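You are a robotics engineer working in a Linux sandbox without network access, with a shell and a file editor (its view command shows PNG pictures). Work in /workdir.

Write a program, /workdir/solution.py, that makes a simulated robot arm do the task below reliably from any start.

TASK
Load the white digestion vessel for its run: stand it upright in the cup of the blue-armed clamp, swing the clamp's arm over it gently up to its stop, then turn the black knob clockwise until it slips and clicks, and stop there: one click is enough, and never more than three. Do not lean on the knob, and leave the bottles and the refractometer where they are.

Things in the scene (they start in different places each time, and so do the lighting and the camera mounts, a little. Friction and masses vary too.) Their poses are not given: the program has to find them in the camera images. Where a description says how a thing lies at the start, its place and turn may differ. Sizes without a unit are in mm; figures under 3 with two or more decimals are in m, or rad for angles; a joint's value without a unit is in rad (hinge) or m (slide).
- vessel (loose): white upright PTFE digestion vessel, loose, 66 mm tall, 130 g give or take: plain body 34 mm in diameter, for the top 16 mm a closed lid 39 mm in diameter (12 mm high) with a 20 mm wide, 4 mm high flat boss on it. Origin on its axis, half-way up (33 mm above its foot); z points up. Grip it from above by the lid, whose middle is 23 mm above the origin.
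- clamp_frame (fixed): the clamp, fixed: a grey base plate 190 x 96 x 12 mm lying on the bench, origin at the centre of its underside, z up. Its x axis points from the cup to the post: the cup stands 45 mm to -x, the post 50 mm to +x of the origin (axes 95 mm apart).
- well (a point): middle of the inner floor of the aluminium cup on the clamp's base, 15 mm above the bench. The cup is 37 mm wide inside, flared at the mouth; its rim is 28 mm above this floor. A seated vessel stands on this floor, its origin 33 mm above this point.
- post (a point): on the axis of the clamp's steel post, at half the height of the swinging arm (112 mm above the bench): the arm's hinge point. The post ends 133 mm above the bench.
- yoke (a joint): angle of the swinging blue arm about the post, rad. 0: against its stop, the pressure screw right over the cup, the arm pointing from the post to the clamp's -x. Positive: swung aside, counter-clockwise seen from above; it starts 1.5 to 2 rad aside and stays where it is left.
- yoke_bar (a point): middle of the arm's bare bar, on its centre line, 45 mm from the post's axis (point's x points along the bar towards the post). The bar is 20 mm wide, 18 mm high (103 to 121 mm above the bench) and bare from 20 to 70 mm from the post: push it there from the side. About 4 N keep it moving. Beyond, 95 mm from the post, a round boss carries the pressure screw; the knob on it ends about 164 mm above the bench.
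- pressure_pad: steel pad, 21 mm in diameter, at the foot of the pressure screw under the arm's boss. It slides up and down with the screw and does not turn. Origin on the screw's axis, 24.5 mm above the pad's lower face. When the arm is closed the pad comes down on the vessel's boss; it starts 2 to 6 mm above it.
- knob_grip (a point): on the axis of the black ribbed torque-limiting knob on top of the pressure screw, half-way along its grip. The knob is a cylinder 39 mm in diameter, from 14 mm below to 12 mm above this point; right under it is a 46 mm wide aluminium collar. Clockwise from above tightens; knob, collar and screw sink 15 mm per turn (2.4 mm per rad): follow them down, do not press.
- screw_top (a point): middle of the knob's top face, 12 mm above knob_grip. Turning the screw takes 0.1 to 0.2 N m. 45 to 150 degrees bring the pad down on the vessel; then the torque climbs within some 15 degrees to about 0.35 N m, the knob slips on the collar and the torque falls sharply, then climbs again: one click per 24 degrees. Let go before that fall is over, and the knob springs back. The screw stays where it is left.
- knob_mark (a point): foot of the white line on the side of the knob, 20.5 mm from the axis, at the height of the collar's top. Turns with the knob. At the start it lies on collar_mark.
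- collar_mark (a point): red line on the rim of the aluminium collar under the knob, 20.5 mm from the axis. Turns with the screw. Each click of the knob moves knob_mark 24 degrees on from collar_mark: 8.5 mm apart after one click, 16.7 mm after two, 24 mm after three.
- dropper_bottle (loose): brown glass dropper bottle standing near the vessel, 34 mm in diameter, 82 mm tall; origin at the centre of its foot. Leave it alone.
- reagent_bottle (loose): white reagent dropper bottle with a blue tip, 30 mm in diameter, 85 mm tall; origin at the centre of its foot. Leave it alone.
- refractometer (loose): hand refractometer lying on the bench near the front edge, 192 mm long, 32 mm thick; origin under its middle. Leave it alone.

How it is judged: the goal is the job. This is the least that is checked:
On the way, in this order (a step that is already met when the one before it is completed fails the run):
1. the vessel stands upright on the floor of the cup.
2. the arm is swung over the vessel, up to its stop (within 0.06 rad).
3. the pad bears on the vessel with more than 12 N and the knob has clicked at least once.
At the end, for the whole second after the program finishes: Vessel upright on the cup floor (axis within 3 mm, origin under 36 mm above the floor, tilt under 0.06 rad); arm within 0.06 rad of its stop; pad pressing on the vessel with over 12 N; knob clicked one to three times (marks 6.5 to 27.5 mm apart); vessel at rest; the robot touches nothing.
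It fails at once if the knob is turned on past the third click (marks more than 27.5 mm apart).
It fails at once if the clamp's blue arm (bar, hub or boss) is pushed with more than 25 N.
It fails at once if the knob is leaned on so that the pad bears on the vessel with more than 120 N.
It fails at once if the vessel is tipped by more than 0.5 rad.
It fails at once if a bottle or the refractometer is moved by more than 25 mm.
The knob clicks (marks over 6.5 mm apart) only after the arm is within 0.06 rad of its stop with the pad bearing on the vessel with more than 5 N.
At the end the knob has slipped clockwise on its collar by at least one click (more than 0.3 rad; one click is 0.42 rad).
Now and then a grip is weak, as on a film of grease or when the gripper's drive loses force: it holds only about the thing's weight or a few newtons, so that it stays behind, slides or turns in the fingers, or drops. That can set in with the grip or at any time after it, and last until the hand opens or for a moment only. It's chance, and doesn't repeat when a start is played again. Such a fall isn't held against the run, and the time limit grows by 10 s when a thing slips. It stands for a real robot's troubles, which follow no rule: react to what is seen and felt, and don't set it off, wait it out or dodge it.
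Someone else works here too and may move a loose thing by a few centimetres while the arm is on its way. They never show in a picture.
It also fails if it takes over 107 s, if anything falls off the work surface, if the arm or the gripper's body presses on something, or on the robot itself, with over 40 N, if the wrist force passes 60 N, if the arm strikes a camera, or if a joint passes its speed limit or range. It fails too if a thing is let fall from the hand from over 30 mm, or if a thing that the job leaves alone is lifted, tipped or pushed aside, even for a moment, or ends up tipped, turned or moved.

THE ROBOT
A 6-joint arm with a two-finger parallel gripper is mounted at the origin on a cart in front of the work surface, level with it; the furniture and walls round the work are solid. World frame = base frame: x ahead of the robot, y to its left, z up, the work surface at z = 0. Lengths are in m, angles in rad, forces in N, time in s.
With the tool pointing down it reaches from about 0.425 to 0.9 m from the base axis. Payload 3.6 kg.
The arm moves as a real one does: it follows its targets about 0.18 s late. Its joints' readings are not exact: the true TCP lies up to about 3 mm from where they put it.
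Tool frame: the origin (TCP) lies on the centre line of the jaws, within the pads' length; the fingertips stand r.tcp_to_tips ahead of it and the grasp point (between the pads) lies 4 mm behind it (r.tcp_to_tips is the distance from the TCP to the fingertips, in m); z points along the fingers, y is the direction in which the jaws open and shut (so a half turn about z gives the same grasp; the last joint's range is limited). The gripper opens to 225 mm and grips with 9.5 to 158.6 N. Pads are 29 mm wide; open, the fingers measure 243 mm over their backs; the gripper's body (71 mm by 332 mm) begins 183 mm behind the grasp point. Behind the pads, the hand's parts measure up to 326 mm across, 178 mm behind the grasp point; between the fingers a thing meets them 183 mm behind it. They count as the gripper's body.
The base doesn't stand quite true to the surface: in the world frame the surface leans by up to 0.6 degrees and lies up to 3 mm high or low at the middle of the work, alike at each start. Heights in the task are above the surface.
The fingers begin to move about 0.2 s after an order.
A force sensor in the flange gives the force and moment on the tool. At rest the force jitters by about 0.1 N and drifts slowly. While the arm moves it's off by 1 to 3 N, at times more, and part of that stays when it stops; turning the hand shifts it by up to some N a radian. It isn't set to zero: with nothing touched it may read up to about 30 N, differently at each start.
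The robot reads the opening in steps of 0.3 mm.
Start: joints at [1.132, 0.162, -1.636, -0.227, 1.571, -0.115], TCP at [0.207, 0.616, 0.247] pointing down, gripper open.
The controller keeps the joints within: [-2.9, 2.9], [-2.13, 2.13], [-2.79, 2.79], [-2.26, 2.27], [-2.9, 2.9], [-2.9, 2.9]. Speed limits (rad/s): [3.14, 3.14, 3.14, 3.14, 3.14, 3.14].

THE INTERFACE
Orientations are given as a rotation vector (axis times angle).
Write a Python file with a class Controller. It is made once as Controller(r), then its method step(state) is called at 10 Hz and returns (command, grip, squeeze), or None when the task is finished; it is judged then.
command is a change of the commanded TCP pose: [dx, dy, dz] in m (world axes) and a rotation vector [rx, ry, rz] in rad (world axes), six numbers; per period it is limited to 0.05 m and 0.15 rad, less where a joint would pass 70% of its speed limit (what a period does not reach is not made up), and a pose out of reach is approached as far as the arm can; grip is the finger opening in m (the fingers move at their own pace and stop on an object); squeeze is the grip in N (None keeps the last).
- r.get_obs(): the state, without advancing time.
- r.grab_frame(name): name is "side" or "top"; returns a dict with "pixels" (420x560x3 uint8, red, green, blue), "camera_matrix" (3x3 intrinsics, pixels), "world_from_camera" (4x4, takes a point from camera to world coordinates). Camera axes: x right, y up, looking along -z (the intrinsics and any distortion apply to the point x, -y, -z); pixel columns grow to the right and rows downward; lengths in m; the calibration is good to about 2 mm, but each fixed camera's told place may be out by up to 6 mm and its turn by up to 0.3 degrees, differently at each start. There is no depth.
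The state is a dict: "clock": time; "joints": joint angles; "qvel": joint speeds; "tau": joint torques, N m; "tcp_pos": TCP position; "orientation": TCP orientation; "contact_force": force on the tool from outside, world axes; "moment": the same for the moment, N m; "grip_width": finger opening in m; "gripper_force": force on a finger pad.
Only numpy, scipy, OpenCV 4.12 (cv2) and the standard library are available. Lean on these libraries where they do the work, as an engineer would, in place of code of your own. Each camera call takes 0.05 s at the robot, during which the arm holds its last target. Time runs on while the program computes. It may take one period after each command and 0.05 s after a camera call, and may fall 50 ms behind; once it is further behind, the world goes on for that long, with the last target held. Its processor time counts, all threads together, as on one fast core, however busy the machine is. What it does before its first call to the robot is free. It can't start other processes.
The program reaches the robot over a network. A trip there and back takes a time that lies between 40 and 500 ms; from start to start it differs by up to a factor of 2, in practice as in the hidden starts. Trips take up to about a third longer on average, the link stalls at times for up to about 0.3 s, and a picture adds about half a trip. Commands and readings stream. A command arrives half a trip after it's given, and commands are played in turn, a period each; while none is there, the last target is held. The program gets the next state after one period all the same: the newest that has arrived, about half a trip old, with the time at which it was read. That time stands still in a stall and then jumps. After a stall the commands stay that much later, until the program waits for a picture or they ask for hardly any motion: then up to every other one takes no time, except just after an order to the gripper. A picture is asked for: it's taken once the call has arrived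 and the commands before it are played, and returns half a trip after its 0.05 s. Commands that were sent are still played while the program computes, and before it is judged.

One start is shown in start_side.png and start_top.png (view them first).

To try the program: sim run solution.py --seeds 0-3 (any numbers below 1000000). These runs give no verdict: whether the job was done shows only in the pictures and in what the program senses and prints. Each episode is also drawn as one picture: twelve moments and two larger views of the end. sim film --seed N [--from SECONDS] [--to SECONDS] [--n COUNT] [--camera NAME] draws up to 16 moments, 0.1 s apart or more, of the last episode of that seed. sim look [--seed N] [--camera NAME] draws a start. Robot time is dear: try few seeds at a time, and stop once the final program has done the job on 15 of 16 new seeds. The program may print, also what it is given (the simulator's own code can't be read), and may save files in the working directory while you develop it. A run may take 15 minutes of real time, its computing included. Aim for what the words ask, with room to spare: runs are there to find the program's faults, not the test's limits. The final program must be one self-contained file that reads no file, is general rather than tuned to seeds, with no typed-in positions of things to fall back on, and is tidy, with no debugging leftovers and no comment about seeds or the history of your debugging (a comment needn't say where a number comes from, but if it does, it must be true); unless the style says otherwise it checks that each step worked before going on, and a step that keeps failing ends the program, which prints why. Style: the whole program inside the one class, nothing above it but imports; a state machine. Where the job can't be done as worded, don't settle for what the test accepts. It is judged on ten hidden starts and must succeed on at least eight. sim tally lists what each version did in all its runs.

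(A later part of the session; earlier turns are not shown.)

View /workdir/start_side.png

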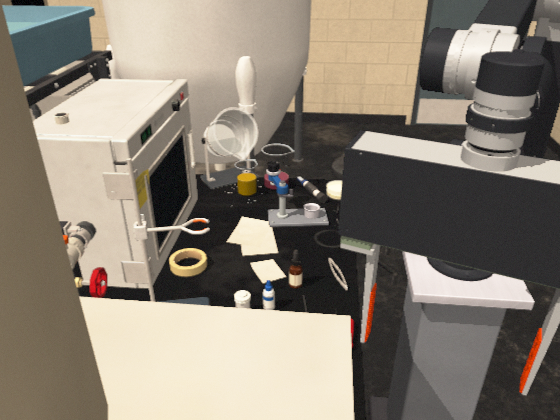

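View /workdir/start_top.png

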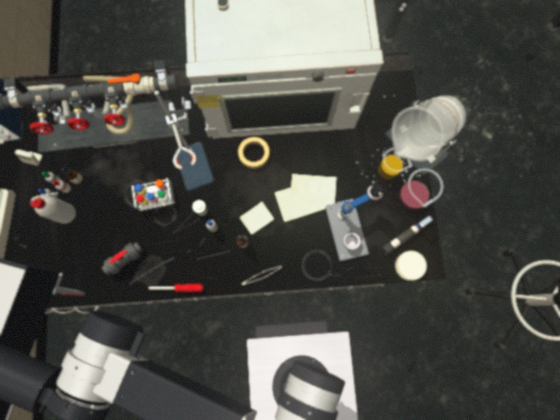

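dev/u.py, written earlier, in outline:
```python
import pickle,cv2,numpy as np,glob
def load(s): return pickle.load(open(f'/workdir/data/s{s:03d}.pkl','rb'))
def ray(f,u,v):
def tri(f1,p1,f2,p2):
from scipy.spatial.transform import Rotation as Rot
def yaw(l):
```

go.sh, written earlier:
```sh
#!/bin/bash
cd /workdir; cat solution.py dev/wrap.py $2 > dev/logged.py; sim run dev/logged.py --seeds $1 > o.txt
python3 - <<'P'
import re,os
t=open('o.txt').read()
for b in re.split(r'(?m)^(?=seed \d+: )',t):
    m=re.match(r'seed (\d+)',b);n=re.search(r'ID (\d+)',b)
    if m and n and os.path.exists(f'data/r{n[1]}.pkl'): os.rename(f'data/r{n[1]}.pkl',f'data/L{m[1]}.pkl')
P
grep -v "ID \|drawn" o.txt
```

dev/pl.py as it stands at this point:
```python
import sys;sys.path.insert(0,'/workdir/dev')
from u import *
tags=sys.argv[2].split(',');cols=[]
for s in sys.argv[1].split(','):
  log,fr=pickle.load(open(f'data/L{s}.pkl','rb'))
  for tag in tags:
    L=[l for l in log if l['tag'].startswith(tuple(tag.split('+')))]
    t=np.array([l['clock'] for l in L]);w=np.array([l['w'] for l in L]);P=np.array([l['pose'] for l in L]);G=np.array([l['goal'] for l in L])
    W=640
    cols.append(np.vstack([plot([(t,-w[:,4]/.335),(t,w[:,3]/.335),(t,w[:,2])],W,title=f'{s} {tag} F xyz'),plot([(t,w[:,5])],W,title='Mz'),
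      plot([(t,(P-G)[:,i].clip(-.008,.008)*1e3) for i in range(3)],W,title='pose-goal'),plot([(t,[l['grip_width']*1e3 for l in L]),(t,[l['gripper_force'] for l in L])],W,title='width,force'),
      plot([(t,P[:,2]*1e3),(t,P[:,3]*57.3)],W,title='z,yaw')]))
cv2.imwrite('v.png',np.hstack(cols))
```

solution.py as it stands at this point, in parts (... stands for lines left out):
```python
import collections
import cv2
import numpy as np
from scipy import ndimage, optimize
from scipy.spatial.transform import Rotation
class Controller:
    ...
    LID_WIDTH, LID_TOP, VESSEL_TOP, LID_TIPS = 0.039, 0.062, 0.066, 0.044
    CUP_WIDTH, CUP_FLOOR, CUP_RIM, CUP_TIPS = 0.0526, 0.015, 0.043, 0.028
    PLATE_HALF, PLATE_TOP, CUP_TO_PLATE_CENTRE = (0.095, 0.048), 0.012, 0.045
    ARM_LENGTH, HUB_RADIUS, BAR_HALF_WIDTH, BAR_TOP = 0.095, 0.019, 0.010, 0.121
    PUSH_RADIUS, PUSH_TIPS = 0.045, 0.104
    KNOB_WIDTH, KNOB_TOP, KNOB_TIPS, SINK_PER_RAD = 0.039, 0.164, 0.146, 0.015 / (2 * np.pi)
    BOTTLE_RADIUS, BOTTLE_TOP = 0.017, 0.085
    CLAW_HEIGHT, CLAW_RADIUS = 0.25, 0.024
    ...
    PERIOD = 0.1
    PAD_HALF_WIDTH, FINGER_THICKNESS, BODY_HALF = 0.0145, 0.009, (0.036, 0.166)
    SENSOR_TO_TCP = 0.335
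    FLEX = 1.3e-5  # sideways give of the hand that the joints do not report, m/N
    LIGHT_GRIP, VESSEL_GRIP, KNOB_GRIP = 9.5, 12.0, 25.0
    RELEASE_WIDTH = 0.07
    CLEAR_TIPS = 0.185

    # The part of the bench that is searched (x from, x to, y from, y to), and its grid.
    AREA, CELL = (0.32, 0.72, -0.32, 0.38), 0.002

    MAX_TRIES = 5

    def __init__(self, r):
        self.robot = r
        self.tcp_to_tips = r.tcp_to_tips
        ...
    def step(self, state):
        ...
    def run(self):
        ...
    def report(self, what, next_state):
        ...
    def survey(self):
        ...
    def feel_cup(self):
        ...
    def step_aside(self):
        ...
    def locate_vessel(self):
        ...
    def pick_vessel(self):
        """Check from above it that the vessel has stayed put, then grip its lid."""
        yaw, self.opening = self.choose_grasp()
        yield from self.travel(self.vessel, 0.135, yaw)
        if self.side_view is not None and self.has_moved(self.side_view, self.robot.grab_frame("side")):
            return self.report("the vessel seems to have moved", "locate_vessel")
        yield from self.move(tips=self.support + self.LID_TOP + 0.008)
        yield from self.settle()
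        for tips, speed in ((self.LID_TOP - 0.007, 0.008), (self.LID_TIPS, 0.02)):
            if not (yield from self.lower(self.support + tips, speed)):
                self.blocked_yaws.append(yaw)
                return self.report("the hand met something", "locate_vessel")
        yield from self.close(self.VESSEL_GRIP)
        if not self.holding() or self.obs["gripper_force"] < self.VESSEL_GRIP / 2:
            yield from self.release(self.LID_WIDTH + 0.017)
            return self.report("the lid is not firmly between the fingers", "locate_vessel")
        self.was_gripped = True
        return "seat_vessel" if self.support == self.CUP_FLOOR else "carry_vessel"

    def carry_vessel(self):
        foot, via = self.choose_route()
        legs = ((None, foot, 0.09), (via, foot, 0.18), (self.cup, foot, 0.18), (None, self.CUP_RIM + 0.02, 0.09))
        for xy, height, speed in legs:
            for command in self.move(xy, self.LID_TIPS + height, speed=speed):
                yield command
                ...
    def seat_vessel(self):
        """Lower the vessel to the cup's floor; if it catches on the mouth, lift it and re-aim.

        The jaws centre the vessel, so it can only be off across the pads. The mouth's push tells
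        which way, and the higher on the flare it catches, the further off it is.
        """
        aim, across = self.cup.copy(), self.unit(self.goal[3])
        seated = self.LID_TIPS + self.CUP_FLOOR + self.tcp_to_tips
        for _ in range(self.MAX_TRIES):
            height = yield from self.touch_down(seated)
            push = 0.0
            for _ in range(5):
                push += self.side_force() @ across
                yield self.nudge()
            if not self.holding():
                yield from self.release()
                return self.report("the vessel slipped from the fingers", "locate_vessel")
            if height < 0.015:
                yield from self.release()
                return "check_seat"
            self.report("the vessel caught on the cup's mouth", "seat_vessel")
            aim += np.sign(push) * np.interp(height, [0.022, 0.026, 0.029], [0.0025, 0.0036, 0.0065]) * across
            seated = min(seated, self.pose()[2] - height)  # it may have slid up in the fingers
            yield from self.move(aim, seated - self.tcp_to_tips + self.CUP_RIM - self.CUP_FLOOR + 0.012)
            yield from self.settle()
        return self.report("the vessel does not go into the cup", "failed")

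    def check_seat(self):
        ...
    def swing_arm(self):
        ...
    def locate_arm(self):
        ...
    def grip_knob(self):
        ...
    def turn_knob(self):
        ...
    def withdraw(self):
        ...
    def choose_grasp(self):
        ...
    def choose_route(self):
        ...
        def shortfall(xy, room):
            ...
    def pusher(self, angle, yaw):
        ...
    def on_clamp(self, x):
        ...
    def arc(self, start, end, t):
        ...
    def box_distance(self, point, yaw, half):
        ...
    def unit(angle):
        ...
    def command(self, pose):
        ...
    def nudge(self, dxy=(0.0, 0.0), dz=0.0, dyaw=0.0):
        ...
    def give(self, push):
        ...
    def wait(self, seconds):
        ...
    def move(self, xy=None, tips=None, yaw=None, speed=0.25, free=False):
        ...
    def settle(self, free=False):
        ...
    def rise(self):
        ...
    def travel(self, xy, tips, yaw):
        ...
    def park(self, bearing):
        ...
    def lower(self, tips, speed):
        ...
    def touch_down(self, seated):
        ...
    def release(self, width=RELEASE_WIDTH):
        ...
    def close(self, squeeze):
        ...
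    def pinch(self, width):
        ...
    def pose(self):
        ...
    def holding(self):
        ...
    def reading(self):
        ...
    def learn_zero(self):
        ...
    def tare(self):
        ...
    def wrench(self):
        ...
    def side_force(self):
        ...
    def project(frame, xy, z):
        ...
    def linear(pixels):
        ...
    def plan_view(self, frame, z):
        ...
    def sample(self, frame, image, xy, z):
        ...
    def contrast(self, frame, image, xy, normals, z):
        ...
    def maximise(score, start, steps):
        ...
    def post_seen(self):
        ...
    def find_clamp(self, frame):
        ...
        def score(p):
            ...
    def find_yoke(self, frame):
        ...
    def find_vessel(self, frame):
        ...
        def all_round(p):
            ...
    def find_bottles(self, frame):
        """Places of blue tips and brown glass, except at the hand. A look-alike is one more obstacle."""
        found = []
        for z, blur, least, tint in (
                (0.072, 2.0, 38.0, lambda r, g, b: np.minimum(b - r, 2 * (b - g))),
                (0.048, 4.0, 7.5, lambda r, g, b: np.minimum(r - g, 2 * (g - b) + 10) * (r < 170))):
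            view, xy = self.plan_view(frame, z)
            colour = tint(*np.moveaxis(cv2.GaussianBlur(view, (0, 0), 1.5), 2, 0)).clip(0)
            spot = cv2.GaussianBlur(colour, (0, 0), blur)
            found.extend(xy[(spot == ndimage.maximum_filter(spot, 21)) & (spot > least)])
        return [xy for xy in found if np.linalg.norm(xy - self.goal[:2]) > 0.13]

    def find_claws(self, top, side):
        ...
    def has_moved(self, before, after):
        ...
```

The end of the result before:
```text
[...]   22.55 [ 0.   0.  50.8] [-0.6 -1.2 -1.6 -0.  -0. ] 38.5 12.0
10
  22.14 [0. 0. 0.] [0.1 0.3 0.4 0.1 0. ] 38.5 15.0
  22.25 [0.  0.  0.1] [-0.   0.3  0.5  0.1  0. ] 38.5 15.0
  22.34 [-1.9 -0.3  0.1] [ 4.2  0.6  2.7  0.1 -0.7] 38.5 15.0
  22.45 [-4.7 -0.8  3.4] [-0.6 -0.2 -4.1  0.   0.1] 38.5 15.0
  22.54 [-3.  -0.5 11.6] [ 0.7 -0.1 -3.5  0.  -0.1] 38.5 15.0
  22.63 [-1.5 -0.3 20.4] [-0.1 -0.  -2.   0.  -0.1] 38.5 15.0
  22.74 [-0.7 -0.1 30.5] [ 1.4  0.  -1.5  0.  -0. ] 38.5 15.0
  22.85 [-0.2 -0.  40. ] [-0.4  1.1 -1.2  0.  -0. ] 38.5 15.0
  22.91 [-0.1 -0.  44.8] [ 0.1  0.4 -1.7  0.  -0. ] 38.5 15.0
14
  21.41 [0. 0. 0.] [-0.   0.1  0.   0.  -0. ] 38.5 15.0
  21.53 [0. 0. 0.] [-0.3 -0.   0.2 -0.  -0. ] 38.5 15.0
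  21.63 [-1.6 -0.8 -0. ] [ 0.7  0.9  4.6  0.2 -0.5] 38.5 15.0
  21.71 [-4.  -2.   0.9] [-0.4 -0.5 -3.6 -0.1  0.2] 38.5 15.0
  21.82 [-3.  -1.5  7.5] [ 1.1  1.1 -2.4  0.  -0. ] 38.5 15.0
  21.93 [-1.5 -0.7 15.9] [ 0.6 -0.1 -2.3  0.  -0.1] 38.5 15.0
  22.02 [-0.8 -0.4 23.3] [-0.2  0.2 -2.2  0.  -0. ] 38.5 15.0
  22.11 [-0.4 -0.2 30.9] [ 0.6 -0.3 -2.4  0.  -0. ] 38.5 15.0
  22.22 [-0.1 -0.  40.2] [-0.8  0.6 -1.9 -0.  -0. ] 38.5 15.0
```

```bash
cd /workdir; python3 - <<'E'
s=open('solution.py').read()
def rep(a,b):
    global s
    assert a in s,a
    s=s.replace(a,b)
rep("(self.LID_TIPS, 0.02)):","(self.LID_TIPS - 0.009, 0.02)):")
rep("""        yield from self.close(self.VESSEL_GRIP)
""","""        # The hand swerves a few mm as the joints reverse: let that happen before it holds anything.
        yield from self.move(tips=self.support + self.LID_TIPS)
        yield from self.wait(0.5)
        yield from self.settle()
        yield from self.close(self.VESSEL_GRIP)
""")
rep("        aim, across = self.cup.copy(), self.unit(self.goal[3])\n","        aim, across = self.cup.copy(), self.unit(self.goal[3])\n        last_push, gain = 0.0, 1.0\n")
rep("""            aim += np.sign(push) * np.interp(height, [0.022, 0.026, 0.029], [0.0025, 0.0036, 0.0065]) * across
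""","""            last_push, gain = push, gain * (0.6 if push * last_push < 0 else 1.0)
            aim += gain * np.sign(push) * np.interp(height, [0.022, 0.026, 0.029], [0.0025, 0.0036, 0.005]) * across
""")
open('solution.py','w').write(s)
E
dev/go.sh 13 dev/inj3.py | grep -v "^    \[\|route"; dev/go.sh 18-19 dev/inj1.py | grep -v "^    \[\|route"; python3 - <<'E'
import sys;sys.path.insert(0,'dev');sys.path.insert(0,'.')
from u import *
for s in (13,18,19):
    log,fr=pickle.load(open(f'data/L{s}.pkl','rb'));print(s)
    i=[k for k,l in enumerate(log) if l['tag']=='carry_vessel'][0]
    for l in log[i-22:i+11]: print('  %.2f'%l['clock'],((l['pose']-log[i-1]['goal'])[:3]*1e3).round(1),l['w'][:3].round(1),'%.1f %.1f'%(l['grip_width']*1e3,l['gripper_force']))
E
```

```text
seed 13: ran (43.39 s)
  peaks (forces smoothed over 0.04 s; joint_speed as a share of its limit): {'wrist_N': 29.46, 'joint_speed': 0.41}; upsets: ['vessel was moved 32 mm at 2.6 s']
  printed:
    inject 0.0
    touch 24.3 [ 0.0012 -0.    ]
    31.7 s, seat_vessel: the vessel caught on the cup's mouth -> seat_vessel
    touch 1.4 [-0.0024 -0.0003]
1 run
seed 18: ran (43.2 s)
  peaks (forces smoothed over 0.04 s; joint_speed as a share of its limit): {'wrist_N': 26.26, 'joint_speed': 0.41}; upsets: ['vessel was moved 35 mm at 2.1 s']
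  printed:
    inject 0.0045
    touch 25.0 [0.0006 0.    ]
    32.5 s, seat_vessel: the vessel caught on the cup's mouth -> seat_vessel
    touch 2.8 [0.004  0.0005]
seed 19: ran (43.38 s)
  peaks (forces smoothed over 0.04 s; joint_speed as a share of its limit): {'wrist_N': 26.22, 'joint_speed': 0.41}
  printed:
    inject -0.006
    touch 29.3 [ 0.0011 -0.0001]
    29.7 s, seat_vessel: the vessel caught on the cup's mouth -> seat_vessel
    touch 28.7 [-0.0041 -0.0011]
    32.7 s, seat_vessel: the vessel caught on the cup's mouth -> seat_vessel
    touch 2.9 [-0.0088 -0.0021]
2 run
13
  22.33 [ 0.2  0.3 -1. ] [0.3 0.3 0.6] 75.9 0.0
  22.39 [ 0.2  0.4 -1.9] [-0.1  0.5  1. ] 75.9 0.0
  22.53 [ 0.2  0.4 -4.6] [-0.3  0.3  0.5] 75.9 0.0
  22.63 [ 0.1  0.4 -6.6] [-0.2 -0.1 -0.4] 75.9 0.0
  22.74 [ 0.1  0.4 -7.9] [ 0.2  0.6 -0.3] 75.9 0.0
  22.84 [ 0.1  0.4 -8.3] [0.3 0.4 0.2] 75.9 0.0
  22.91 [ 0.1  0.3 -8.4] [0.3 0.2 0.1] 75.9 0.0
  23.02 [ 0.2  0.1 -8.4] [0.  0.4 0.3] 75.9 0.0
  23.07 [ 0.2  0.1 -8.4] [0.4 0.6 0. ] 75.9 0.0
  23.24 [-3.7  0.1 -8.3] [-2.5  0.4 -2.3] 75.9 0.0
  23.34 [-3.6  0.2 -5.3] [ 0.7 -0.  -0.9] 75.9 0.0
  23.42 [-2.3  0.2 -3.1] [-0.1 -0.4 -0.3] 75.9 0.0
  23.54 [-1.1  0.1 -1.1] [-0.2  0.3 -0. ] 75.9 0.0
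  23.62 [-0.7  0.1 -0.5] [ 0.1  0.1 -0.3] 75.9 0.0
  23.71 [-0.3  0.1 -0.1] [-0.  -0.1 -0.3] 75.9 0.0
  23.71 [-0.3  0.1 -0.1] [-0.  -0.1 -0.3] 75.9 0.0
  23.94 [0.  0.1 0.4] [-0.6  0.1 -0.5] 75.9 0.0
  24.04 [0.1 0.1 0.4] [-0.6  0.5 -0.2] 70.6 0.0
  24.12 [0.1 0.1 0.5] [-0.7  0.5 -0.6] 61.5 0.0
  24.24 [0.  0.1 0.4] [-0.6  0.4 -0.4] 44.6 0.0
  24.34 [0.1 0.1 0.5] [-0.6  0.1 -0.6] 38.5 12.0
  24.40 [0.1 0.1 0.5] [-0.6  0.3 -0.6] 38.5 12.0
  24.54 [0.1 0.1 0.5] [-0.7  0.  -0.8] 38.5 12.0
  24.61 [0.1 0.1 0.5] [-0.5  0.  -0.6] 38.5 12.0
  24.73 [0.1 0.1 0.5] [-0.6  0.2 -0.7] 38.5 12.0
  24.83 [0.1 0.1 0.5] [-0.4  0.1 -0.8] 38.5 12.0
  24.94 [-0.2  0.1  0.6] [-0.2  0.8 -2.6] 38.5 12.0
  25.02 [-0.3  0.1  1.7] [-0.6  0.5 -2.5] 38.5 12.0
  25.14 [-0.1  0.1  6.2] [ 0.   0.2 -2. ] 38.5 12.0
  25.23 [ 0.1  0.1 11.2] [-0.4  0.  -2.8] 38.5 12.0
  25.31 [ 0.1  0.1 16.3] [-0.1  0.5 -2.3] 38.5 12.0
  25.44 [ 0.3  0.1 26.7] [ 0.1 -0.5 -1.8] 38.5 12.0
  25.54 [ 0.3  0.1 35. ] [-0.4 -0.9 -2.8] 38.5 12.0
18
  21.59 [0.2 0.1 1.5] [ 0.1 -0.2  0.4] 75.9 0.0
  21.68 [ 0.2  0.1 -0.4] [-0.1  0.3  0.1] 75.9 0.0
  21.79 [ 0.2  0.1 -2.5] [ 0.2 -0.1  0.1] 75.9 0.0
  21.88 [ 0.2  0.1 -4.3] [-0.1 -0.1  0.3] 75.9 0.0
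  21.98 [ 0.2  0.1 -6.4] [-0.1  0.4 -0.5] 75.9 0.0
  22.07 [ 0.1  0.1 -7.7] [-0.2  0.2 -0.3] 75.9 0.0
  22.19 [ 0.2  0.1 -8.3] [ 0.1  0.1 -0. ] 75.9 0.0
  22.28 [ 0.2  0.2 -8.4] [-0.1  0.1 -0.2] 75.9 0.0
  22.39 [ 0.2  0.2 -8.3] [-0.1  0.2  0. ] 75.9 0.0
  22.49 [-2.2 -0.9 -8.8] [ 0.2  0.3 -0.2] 75.9 0.0
  22.59 [-3.5 -1.4 -6.9] [ 0.   0.  -0.5] 75.9 0.0
  22.68 [-2.2 -0.9 -3.9] [0.  0.7 0.1] 75.9 0.0
  22.78 [-1.2 -0.4 -1.9] [ 0.1 -0.1 -0.7] 75.9 0.0
  22.89 [-0.6 -0.2 -0.7] [-0.1  0.3 -0.3] 75.9 0.0
  22.99 [-0.2 -0.  -0.1] [-0.4  0.3 -0.1] 75.9 0.0
  23.08 [-0.   0.1  0.2] [-0.   0.4 -0.6] 75.9 0.0
  23.19 [0.  0.1 0.4] [-0.4 -0.  -0.7] 75.9 0.0
  23.27 [0.1 0.1 0.4] [-0.3  0.3 -0.7] 73.1 0.0
  23.38 [0.2 0.1 0.5] [-0.5  0.4 -0.6] 60.4 0.0
  23.48 [0.2 0.1 0.5] [-0.6  0.4 -0.5] 47.1 0.0
  23.57 [0.2 0.2 0.5] [-0.1 -0.  -0.8] 38.5 12.0
  23.68 [0.2 0.1 0.5] [-0.2  0.2 -1. ] 38.5 12.0
  23.78 [0.2 0.1 0.5] [-0.1  0.1 -1. ] 38.5 12.0
  23.89 [0.2 0.1 0.5] [-0.1  0.1 -0.9] 38.5 12.0
  23.99 [0.2 0.1 0.5] [-0.2  0.  -1. ] 38.5 12.0
  24.08 [-0.2 -0.   0.6] [-1.3 -0.8 -2.8] 38.5 12.0
  24.19 [-0.1  0.   2.8] [ 0.5 -0.  -1.6] 38.5 12.0
  24.28 [0.  0.1 6.6] [-0.5 -0.1 -1.3] 38.5 12.0
  24.38 [ 0.1  0.2 12.3] [ 0.2  0.2 -2.2] 38.5 12.0
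  24.48 [ 0.3  0.2 19.5] [-1.3 -0.3 -1.7] 38.5 12.0
  24.59 [ 0.3  0.2 28.2] [-0.8  0.5 -1.9] 38.5 12.0
  24.69 [ 0.3  0.5 36.5] [-0.3  0.2 -1.4] 38.5 12.0
  24.78 [ 0.3  0.5 43.8] [-0.1  0.8 -0.2] 38.5 12.0
19
  20.93 [0.1 0.4 3.8] [-0.2  0.   0.1] 75.9 0.0
  21.02 [0.1 0.4 2. ] [-0.4 -0.5 -0. ] 75.9 0.0
  21.11 [0.1 0.4 0.1] [ 0.1 -0.6  0.3] 75.9 0.0
  21.23 [ 0.1  0.1 -2.2] [-0.5  0.2  0. ] 75.9 0.0
  21.32 [ 0.1  0.1 -4. ] [ 0.1 -0.6 -0.1] 75.9 0.0
  21.43 [ 0.1  0.1 -6.3] [-0.5 -0.5 -0.4] 75.9 0.0
  21.52 [ 0.   0.1 -7.7] [-0.6 -0.3 -0.6] 75.9 0.0
  21.62 [ 0.1  0.1 -8.2] [-0.3 -0.2 -0.4] 75.9 0.0
  21.73 [ 0.1  0.1 -8.4] [-0.4 -0.4 -0.7] 75.9 0.0
  21.82 [ 0.1  0.1 -8.4] [-0.5 -0.4 -0.1] 75.9 0.0
  21.93 [-3.6 -0.1 -8.4] [-0.8 -1.1 -1.8] 75.9 0.0
  22.02 [-3.7 -0.1 -5.3] [-0.8 -0.2  0.4] 75.9 0.0
  22.12 [-2.1  0.  -2.5] [-0.1 -0.  -0.9] 75.9 0.0
  22.23 [-1.1  0.1 -1. ] [-0.3 -0.1 -0.9] 75.9 0.0
  22.32 [-0.6  0.1 -0.3] [-0.1 -0.2 -0.8] 75.9 0.0
  22.42 [-0.3  0.1  0.1] [-0.4 -0.3 -0.5] 75.9 0.0
  22.52 [-0.1  0.1  0.3] [-0.4 -0.1 -0.9] 75.9 0.0
  22.62 [-0.   0.1  0.4] [-0.5  0.  -0.5] 73.1 0.0
  22.73 [0.1 0.1 0.5] [-0.6 -0.2 -0.7] 61.5 0.0
  22.82 [0.  0.2 0.5] [-0.6  0.1 -0.8] 48.2 0.0
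  22.92 [0.1 0.2 0.5] [-1.1 -1.  -1.2] 38.5 12.0
  23.00 [0.1 0.1 0.5] [-0.8 -0.  -1.2] 38.5 12.0
  23.04 [0.1 0.1 0.5] [-0.5 -0.1 -1.4] 38.5 12.0
  23.23 [0.1 0.2 0.5] [-0.5 -0.1 -1.3] 38.5 12.0
  23.32 [0.1 0.2 0.5] [-0.5 -0.3 -1.1] 38.5 12.0
  23.43 [-0.1  0.1  0.6] [-0.2  0.2 -2.4] 38.5 12.0
  23.49 [-0.3  0.1  1.3] [-0.3 -0.3 -3. ] 38.5 12.0
  23.63 [-0.1  0.1  5.8] [-0.5 -0.9 -3.2] 38.5 12.0
  23.71 [0.  0.1 9.7] [ 0.1  0.1 -3.1] 38.5 12.0
  23.82 [ 0.2  0.2 17.5] [-1.1 -0.7 -2.4] 38.5 12.0
  23.93 [ 0.3  0.1 25.3] [-0.1 -1.  -2.6] 38.5 12.0
  24.02 [ 0.3  0.2 33.6] [-0.1  0.4 -2.6] 38.5 12.0
  24.13 [ 0.3  0.2 42.3] [ 0.8 -0.2 -2.3] 38.5 12.0
```

```bash
cd /workdir; python3 - <<'E'
s=open('solution.py').read()
def rep(a,b):
    global s
    assert a in s,a
    s=s.replace(a,b)
rep("""            push = 0.0
            for _ in range(5):
                push += self.side_force() @ across
                yield self.nudge()
""","""            forces = []
            for _ in range(5):
                forces.append((self.side_force() @ across, self.wrench()[2]))
                yield self.nudge()
            push, load = np.median(forces, 0)
""")
rep("""            if height < 0.015:
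""","""            if height > 0.008 and load < 1.5:
                continue  # only a jolt
            if height < 0.019:  # the floor, even if the vessel has slid down in the fingers
""")
rep("""            yield from self.move(aim, seated - self.tcp_to_tips + self.CUP_RIM - self.CUP_FLOOR + 0.012)
""","""            yield from self.move(aim, seated + height + 0.016 - self.tcp_to_tips)
""")
rep("""        for _ in range(self.MAX_TRIES):
            height""","""        for _ in range(self.MAX_TRIES + 1):
            height""")
open('solution.py','w').write(s)
E
sim run solution.py --seeds 100-107
```

```text
seed 100: ran (69.65 s, 0.11 s of it while the program computed)
  peaks (forces smoothed over 0.04 s; joint_speed as a share of its limit): {'wrist_N': 27.43, 'joint_speed': 0.41}
  printed:
    68.2 s, withdraw: the vessel is clamped and the knob has clicked -> done
seed 101: ran (21.28 s, 0.1 s of it while the program computed)
  peaks (forces smoothed over 0.04 s; joint_speed as a share of its limit): {'wrist_N': 27.33, 'joint_speed': 0.41}
  printed:
    14.7 s, locate_vessel: the vessel is not seen -> locate_vessel
    16.4 s, locate_vessel: the vessel is not seen -> locate_vessel
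    17.4 s, locate_vessel: the vessel is not seen -> locate_vessel
    18.2 s, locate_vessel: the vessel is not seen -> locate_vessel
    19.2 s, locate_vessel: the vessel is not seen -> locate_vessel
    19.2 s, locate_vessel: giving up after 5 tries -> failed
seed 102: ran (70.49 s, 0.07 s of it while the program computed)
  peaks (forces smoothed over 0.04 s; joint_speed as a share of its limit): {'wrist_N': 26.65, 'joint_speed': 0.41}; upsets: ['vessel was moved 26 mm at 2.3 s']
  printed:
    69.0 s, withdraw: the vessel is clamped and the knob has clicked -> done
seed 103: ran (71.32 s, 0.11 s of it while the program computed)
  peaks (forces smoothed over 0.04 s; joint_speed as a share of its limit): {'wrist_N': 25.85, 'joint_speed': 0.42}; upsets: ['vessel was moved 18 mm at 2.4 s']
  printed:
    69.8 s, withdraw: the vessel is clamped and the knob has clicked -> done
seed 104: ran (70.14 s, 0.09 s of it while the program computed)
  peaks (forces smoothed over 0.04 s; joint_speed as a share of its limit): {'wrist_N': 25.73, 'joint_speed': 0.41}
  printed:
    68.7 s, withdraw: the vessel is clamped and the knob has clicked -> done
seed 105: ran (70.19 s)
  peaks (forces smoothed over 0.04 s; joint_speed as a share of its limit): {'wrist_N': 26.98, 'joint_speed': 0.41}; upsets: ['vessel was moved 29 mm at 2.0 s']
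  printed:
    68.7 s, withdraw: the vessel is clamped and the knob has clicked -> done
seed 106: ran (70.08 s, 0.1 s of it while the program computed)
  peaks (forces smoothed over 0.04 s; joint_speed as a share of its limit): {'wrist_N': 19.35, 'joint_speed': 0.42}
  printed:
    68.6 s, withdraw: the vessel is clamped and the knob has clicked -> done
seed 107: ran (69.21 s)
  peaks (forces smoothed over 0.04 s; joint_speed as a share of its limit): {'wrist_N': 26.0, 'joint_speed': 0.41}
  printed:
    67.7 s, withdraw: the vessel is clamped and the knob has clicked -> done
seed 100 drawn, picture: /workdir/pics/film_69_100.png
seed 101 drawn, picture: /workdir/pics/film_69_101.png
seed 102 drawn, picture: /workdir/pics/film_69_102.png
seed 103 drawn, picture: /workdir/pics/film_69_103.png
seed 104 drawn, picture: /workdir/pics/film_69_104.png
seed 105 drawn, picture: /workdir/pics/film_69_105.png
seed 106 drawn, picture: /workdir/pics/film_69_106.png
seed 107 drawn, picture: /workdir/pics/film_69_107.png
8 run
```

```bash
cd /workdir; cat > dev/inj4.py <<'E'

Logged=Controller
class Controller(Logged):
    MAX_TRIES=2
E
dev/go.sh 101 dev/inj4.py;  python3 - <<'E'
import sys;sys.path.insert(0,'dev')
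from u import *
log,fr=pickle.load(open('data/L101.pkl','rb'))
T=[f[3]['pixels'][120:320,150:430] for f in fr if f[1]=='top'][:3];S=[f[3]['pixels'][140:340,150:430] for f in fr if f[1]=='side'][:3]
cv2.imwrite('v.png',cv2.resize(np.vstack([np.hstack(T),np.hstack(S)]),None,fx=2.3,fy=2.3,interpolation=cv2.INTER_CUBIC)[...,::-1])
E
```

View /workdir/v.png

View /workdir/pics/film_69_105.png

```text
seed 101: ran (19.23 s)
  peaks (forces smoothed over 0.04 s; joint_speed as a share of its limit): {'wrist_N': 27.37, 'joint_speed': 0.41}
  printed:
    [0.0] survey
    [0.0] feel_cup
    [12.9] locate_vessel
    14.7 s, locate_vessel: the vessel is not seen -> locate_vessel
    16.4 s, locate_vessel: the vessel is not seen -> locate_vessel
    16.4 s, locate_vessel: giving up after 2 tries -> failed
    [16.4] failed
1 run
```

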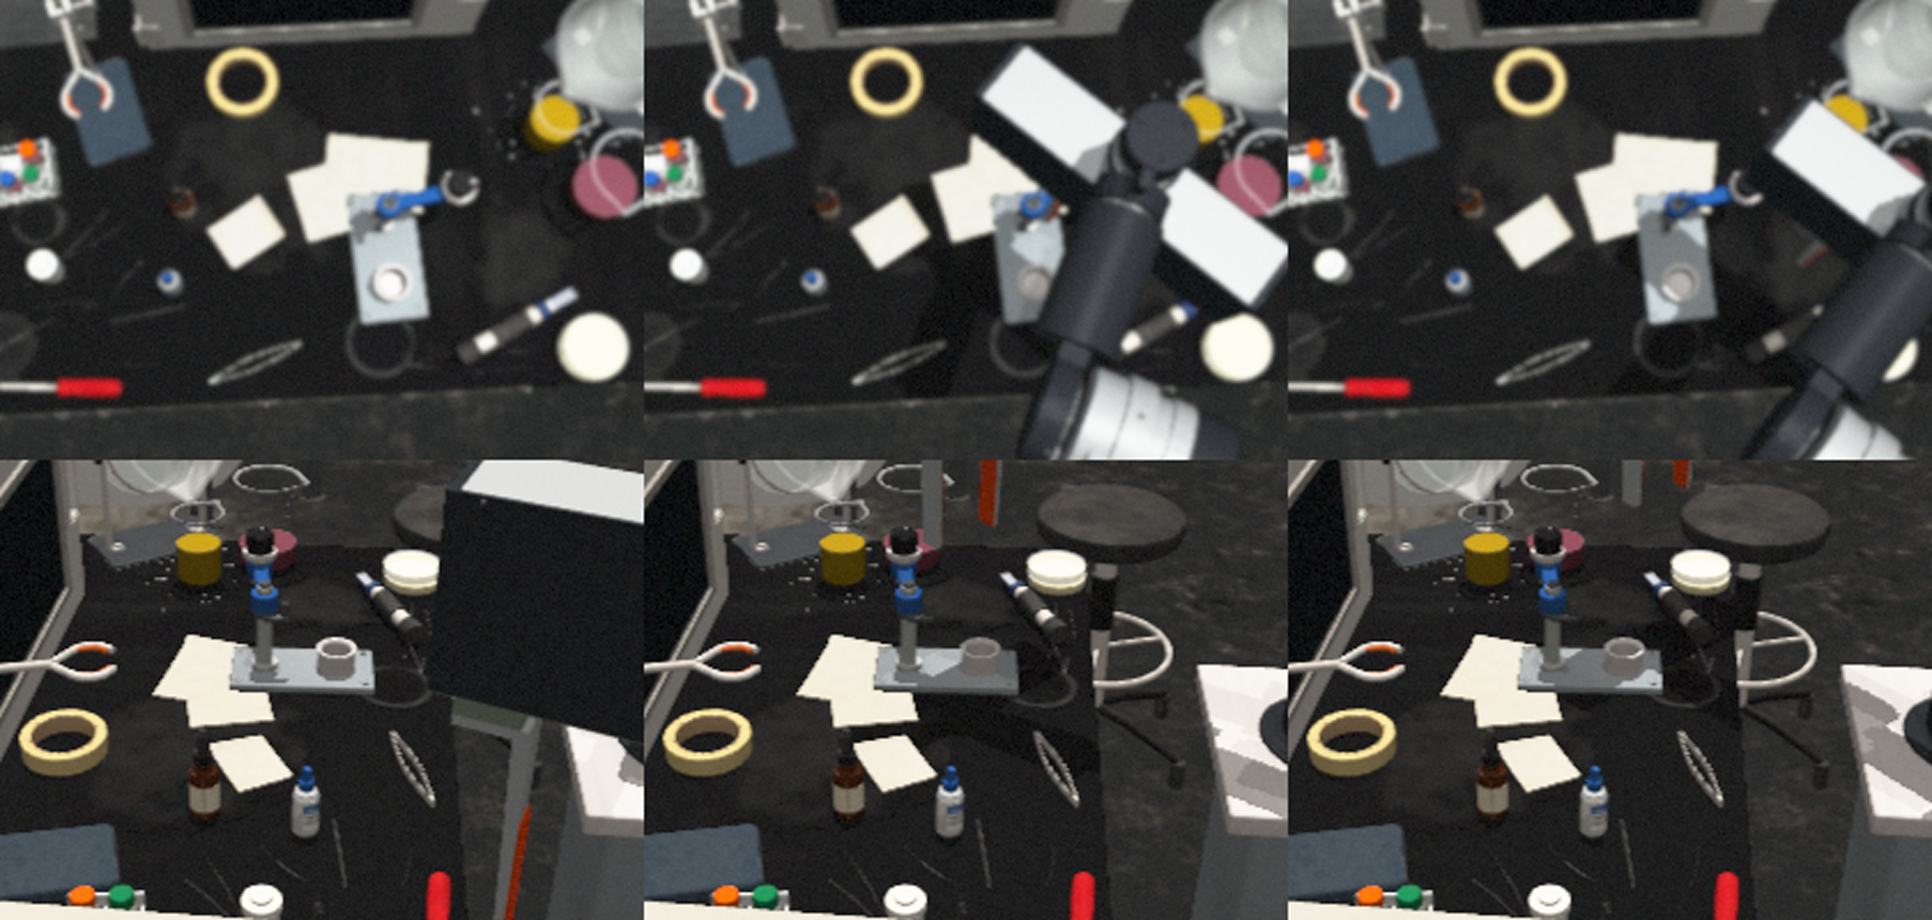

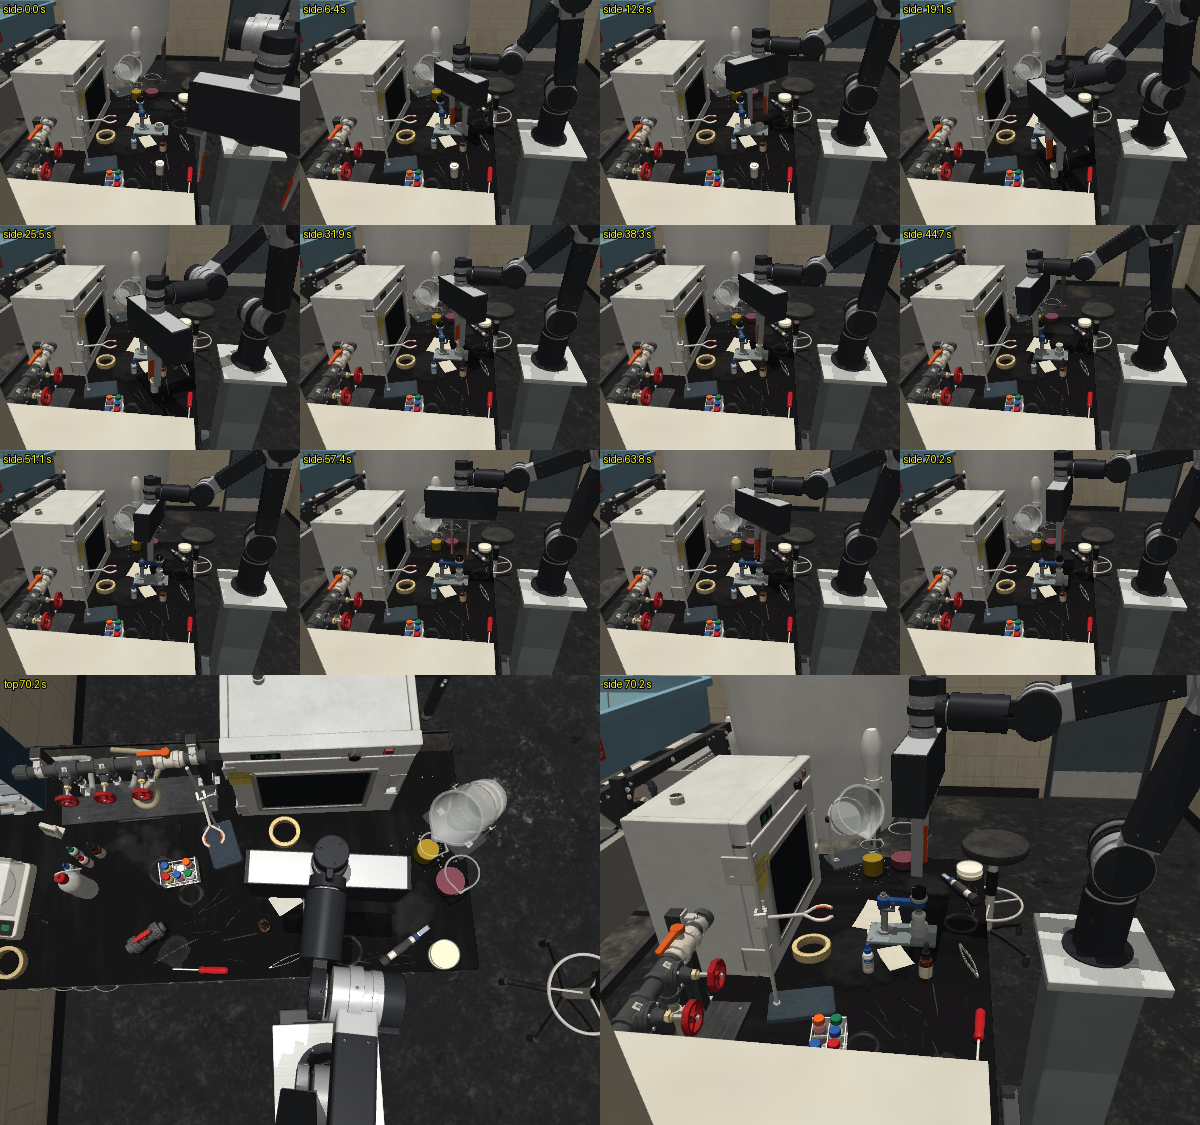

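```bash
cd /workdir; python3 - <<'E'
s=open('solution.py').read()
def rep(a,b):
    global s
    assert a in s,a
    s=s.replace(a,b)
rep("(0.32, 0.72, -0.32, 0.38)","(0.28, 0.76, -0.38, 0.54)")
rep('''"""Places of blue tips and brown glass, except at the hand. A look-alike is one more obstacle."""''','''"""Places of blue tips, brown glass and bright caps, except at the hand: all are obstacles."""''')
rep("""(r < 170))):""","""(r < 170)),
                (0.072, 2.0, 75.0, lambda *rgb: np.ptp(rgb, axis=0))):""")
open('solution.py','w').write(s)
E
cat > dev/t5.py <<'E'
import sys,time;sys.path.insert(0,'dev');sys.path.insert(0,'.')
from u import *
from solution import Controller
class R: tcp_to_tips=.008
p=Controller(R);p.goal=np.r_[.478,-.148,0,0];p.camera_shift=np.zeros(2);ims=[]
D=[(s,load(s)['top'][0],load(s)['side'][0],None) for s in range(22)]
for f in sorted(glob.glob('data/L*.pkl')):
    fr=pickle.load(open(f,'rb'))[1];D.append((f[5:-4],fr[0][3],fr[1][3],[x[3] for x in fr if x[0]=='locate_vessel' and x[1]=='top']))
for s,f,sd,later in D:
    t=time.time()
    p.cup_seen,p.clamp_yaw=p.find_clamp(f);p.cup=p.cup_seen;p.yoke=p.find_yoke(f);p.claws=p.find_claws(f,sd)
    g=later[0] if later else f
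    p.vessel=p.find_vessel(g);p.bottles=p.find_bottles(g);y,o=p.choose_grasp();r=p.choose_route();t=time.time()-t
    img=g['pixels'].copy();cv2.circle(img,tuple(np.round(p.project(g,p.vessel,.062)).astype(int)),11,(30,30,30),-1)
    print(s,p.cup_seen,p.vessel,'absent:',p.find_vessel(dict(g,pixels=img)),[p.find_vessel(x) for x in (later or [])[1:]],len(p.bottles),[c.round(2) for c in p.claws if np.linalg.norm(c-[.665,.29])>.04],len(p.claws),'%.2f %.3f'%(y,o),r[0],r[1],'%.2f'%t)
    if later:
        im=g['pixels'].copy()
        for b in p.bottles: cv2.circle(im,tuple(p.project(g,b,.06).astype(int)),6,(0,255,0))
        c=np.array([[1,1],[1,-1],[-1,-1],[-1,1]])*[.0145,o/2+.009];c=p.vessel+c[:,:1]*p.unit(y)+c[:,1:]*p.unit(y+np.pi/2)
        cv2.polylines(im,[p.project(g,c,.06).astype(np.int32)],True,(255,0,0));ims.append(im[110:330,110:420])
cv2.imwrite('v.png',cv2.resize(np.vstack([np.hstack(ims[i:i+4]) for i in range(0,16,4)]),None,fx=1.5,fy=1.5)[...,::-1])
E
python3 dev/t5.py
```

View /workdir/v.png

```text
0 [0.4537 0.0361] [0.4105 0.2648] absent: None [] 21 [array([0.42, 0.45])] 3 0.59 0.076 0.063 [0.48 0.32] 0.32
1 [ 0.557  -0.0416] [0.5673 0.2099] absent: None [] 25 [array([0.62, 0.39]), array([0.62, 0.38])] 4 1.11 0.076 0.063 [0.56 0.08] 0.31
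2 [ 0.5508 -0.066 ] [0.4748 0.1173] absent: [ 0.5654 -0.1329] [] 23 [] 3 0.23 0.076 0.063 [ 0.5508 -0.066 ] 0.32
3 [ 0.482  -0.0601] [0.5632 0.175 ] absent: [0.5908 0.0153] [] 19 [] 2 0.75 0.076 0.063 [0.52 0.06] 0.31
4 [0.5351 0.0246] [0.4286 0.1013] absent: None [] 18 [] 2 0.23 0.076 0.063 [0.5351 0.0246] 0.31
5 [ 0.4785 -0.1202] [0.6053 0.0991] absent: None [] 17 [] 2 0.15 0.076 0.063 [ 0.52 -0.04] 0.31
6 [ 0.4557 -0.0213] [0.5617 0.2135] absent: None [] 15 [] 2 0.35 0.076 0.063 [0.44 0.18] 0.31
7 [ 0.4233 -0.1531] [0.5257 0.2928] absent: None [] 19 [] 2 0.51 0.076 0.063 [0.42 0.2 ] 0.31
8 [ 0.4822 -0.1078] [0.5329 0.2306] absent: None [] 21 [array([0.62, 0.38]), array([0.63, 0.37])] 4 -0.05 0.076 0.063 [ 0.48 -0.08] 0.31
9 [ 0.4768 -0.1026] [0.495  0.2865] absent: None [] 20 [array([0.55, 0.43])] 3 0.51 0.076 0.063 [0.5  0.04] 0.31
10 [ 0.5433 -0.0398] [0.5933 0.1808] absent: [0.5886 0.0197] [] 21 [] 2 0.31 0.076 0.063 [ 0.5433 -0.0398] 0.32
11 [ 0.3815 -0.1832] [0.585  0.1932] absent: None [] 20 [array([0.41, 0.46]), array([0.41, 0.5 ]), array([0.41, 0.49])] 5 0.31 0.076 0.063 [ 0.42 -0.14] 0.32
12 [ 0.5202 -0.0962] [0.3964 0.2364] absent: None [] 22 [] 2 0.55 0.076 0.063 [ 0.5202 -0.0962] 0.32
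13 [ 0.5192 -0.1488] [0.5718 0.0936] absent: None [] 21 [array([0.55, 0.43])] 3 0.15 0.076 0.063 [ 0.5192 -0.1488] 0.31
14 [ 0.4591 -0.0552] [0.4533 0.3164] absent: None [] 22 [] 2 0.63 0.076 0.10500000000000001 [ 0.46 -0.04] 0.32
15 [ 0.5288 -0.1397] [0.5083 0.2955] absent: None [] 19 [] 2 -0.81 0.076 0.063 [ 0.5288 -0.1397] 0.32
16 [ 0.5627 -0.0097] [0.4473 0.1944] absent: None [] 19 [] 2 0.43 0.076 0.063 [ 0.5627 -0.0097] 0.31
17 [ 0.4403 -0.1314] [0.5703 0.2602] absent: None [] 20 [array([0.61, 0.39]), array([0.62, 0.37])] 4 0.67 0.076 0.063 [0.36 0.24] 0.31
18 [ 0.5562 -0.0742] [0.5392 0.3183] absent: [ 0.6386 -0.0286] [] 23 [array([0.62, 0.38])] 3 0.55 0.076 0.063 [0.48 0.22] 0.32
19 [ 0.4273 -0.1391] [0.4654 0.1136] absent: None [] 22 [] 3 0.23 0.076 0.063 [ 0.4273 -0.1391] 0.31
20 [ 0.407  -0.1108] [0.461 0.143] absent: [0.6023 0.3757] [] 20 [] 2 0.31 0.076 0.063 [0.4  0.16] 0.31
21 [ 0.5142 -0.0929] [0.5046 0.2139] absent: None [] 19 [] 2 0.39 0.076 0.063 [ 0.5142 -0.0929] 0.31
L0 [0.4536 0.0361] [0.4105 0.2648] absent: None [] 20 [array([0.32, 0.29]), array([0.41, 0.48]), array([ 0.53, -0.35]), array([0.57, 0.42]), array([0.61, 0.36]), array([ 0.62, -0.3 ])] 8 0.31 0.076 0.063 [0.48 0.32] 0.32
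L1 [ 0.5569 -0.0417] [0.5672 0.2099] absent: None [] 22 [array([0.62, 0.39]), array([0.62, 0.38])] 4 1.11 0.076 0.063 [0.56 0.08] 0.32
L10 [ 0.5433 -0.0397] [0.5933 0.1808] absent: [0.589  0.0185] [] 21 [] 2 0.31 0.076 0.063 [ 0.5433 -0.0397] 0.31
L101 [ 0.446  -0.1001] [0.4931 0.3878] absent: None [array([0.4932, 0.3879])] 21 [] 2 0.59 0.076 0.063 [0.38 0.22] 0.31
L11 [ 0.3814 -0.1833] [0.5849 0.1932] absent: [ 0.3768 -0.3334] [] 20 [array([0.41, 0.46]), array([0.41, 0.5 ])] 4 0.31 0.076 0.063 [ 0.42 -0.14] 0.31
L12 [ 0.5202 -0.0962] [0.3964 0.2364] absent: None [] 19 [] 2 0.55 0.076 0.063 [ 0.5202 -0.0962] 0.31
L13 [ 0.5191 -0.1488] [0.5541 0.0654] absent: None [] 17 [array([0.55, 0.43])] 3 0.11 0.076 0.063 [ 0.5191 -0.1488] 0.32
L14 [ 0.4587 -0.0549] [0.4533 0.3164] absent: None [] 21 [] 2 0.63 0.076 0.10500000000000001 [ 0.46 -0.04] 0.31
L15 [ 0.5289 -0.1397] [0.5083 0.2955] absent: None [] 14 [] 2 -0.81 0.076 0.063 [ 0.5289 -0.1397] 0.31
L16 [ 0.5627 -0.0094] [0.4671 0.1899] absent: None [] 18 [] 2 0.39 0.076 0.063 [ 0.5627 -0.0094] 0.32
L17 [ 0.4403 -0.1312] [0.5703 0.2602] absent: None [] 20 [array([0.62, 0.37])] 3 0.63 0.076 0.063 [0.36 0.24] 0.31
L18 [ 0.5561 -0.0742] [0.5695 0.3349] absent: [ 0.6377 -0.0307] [] 19 [array([0.62, 0.38])] 3 0.39 0.056 0.063 [0.46 0.26] 0.31
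L19 [ 0.4272 -0.1389] [0.4654 0.1136] absent: None [] 23 [] 3 0.23 0.076 0.063 [ 0.4272 -0.1389] 0.32
L2 [ 0.5508 -0.066 ] [0.4903 0.108 ] absent: [0.5284 0.0718] [] 22 [] 3 0.23 0.076 0.063 [ 0.5508 -0.066 ] 0.32
L20 [ 0.4071 -0.1107] [0.4398 0.1587] absent: None [array([0.4381, 0.1609])] 16 [] 2 0.35 0.076 0.063 [0.4  0.16] 0.31
L21 [ 0.5141 -0.093 ] [0.5045 0.2139] absent: None [] 17 [] 2 0.39 0.076 0.063 [ 0.5141 -0.093 ] 0.31
L3 [ 0.482  -0.0601] [0.5505 0.1966] absent: [0.5901 0.0144] [] 19 [] 2 0.95 0.076 0.063 [0.5 0. ] 0.32
L4 [0.5351 0.0243] [0.4286 0.1012] absent: None [array([0.427, 0.102])] 16 [] 2 0.23 0.076 0.063 [0.5351 0.0243] 0.32
L5 [ 0.4785 -0.1203] [0.6053 0.099 ] absent: None [None] 16 [] 2 0.15 0.076 0.063 [ 0.52 -0.04] 0.32
L6 [ 0.4557 -0.0212] [0.5617 0.2133] absent: None [array([0.4438, 0.1799])] 15 [] 2 0.35 0.076 0.063 [0.44 0.18] 0.31
L7 [ 0.4235 -0.1531] [0.5258 0.2929] absent: None [] 17 [] 2 0.51 0.076 0.063 [0.42 0.2 ] 0.31
L8 [ 0.4819 -0.1079] [0.5417 0.2435] absent: None [] 19 [array([0.63, 0.37])] 3 0.07 0.076 0.063 [0.5  0.04] 0.31
L9 [ 0.4768 -0.1025] [0.4758 0.2756] absent: None [] 17 [array([0.55, 0.43])] 3 0.51 0.056 0.063 [ 0.48 -0.04] 0.31
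```

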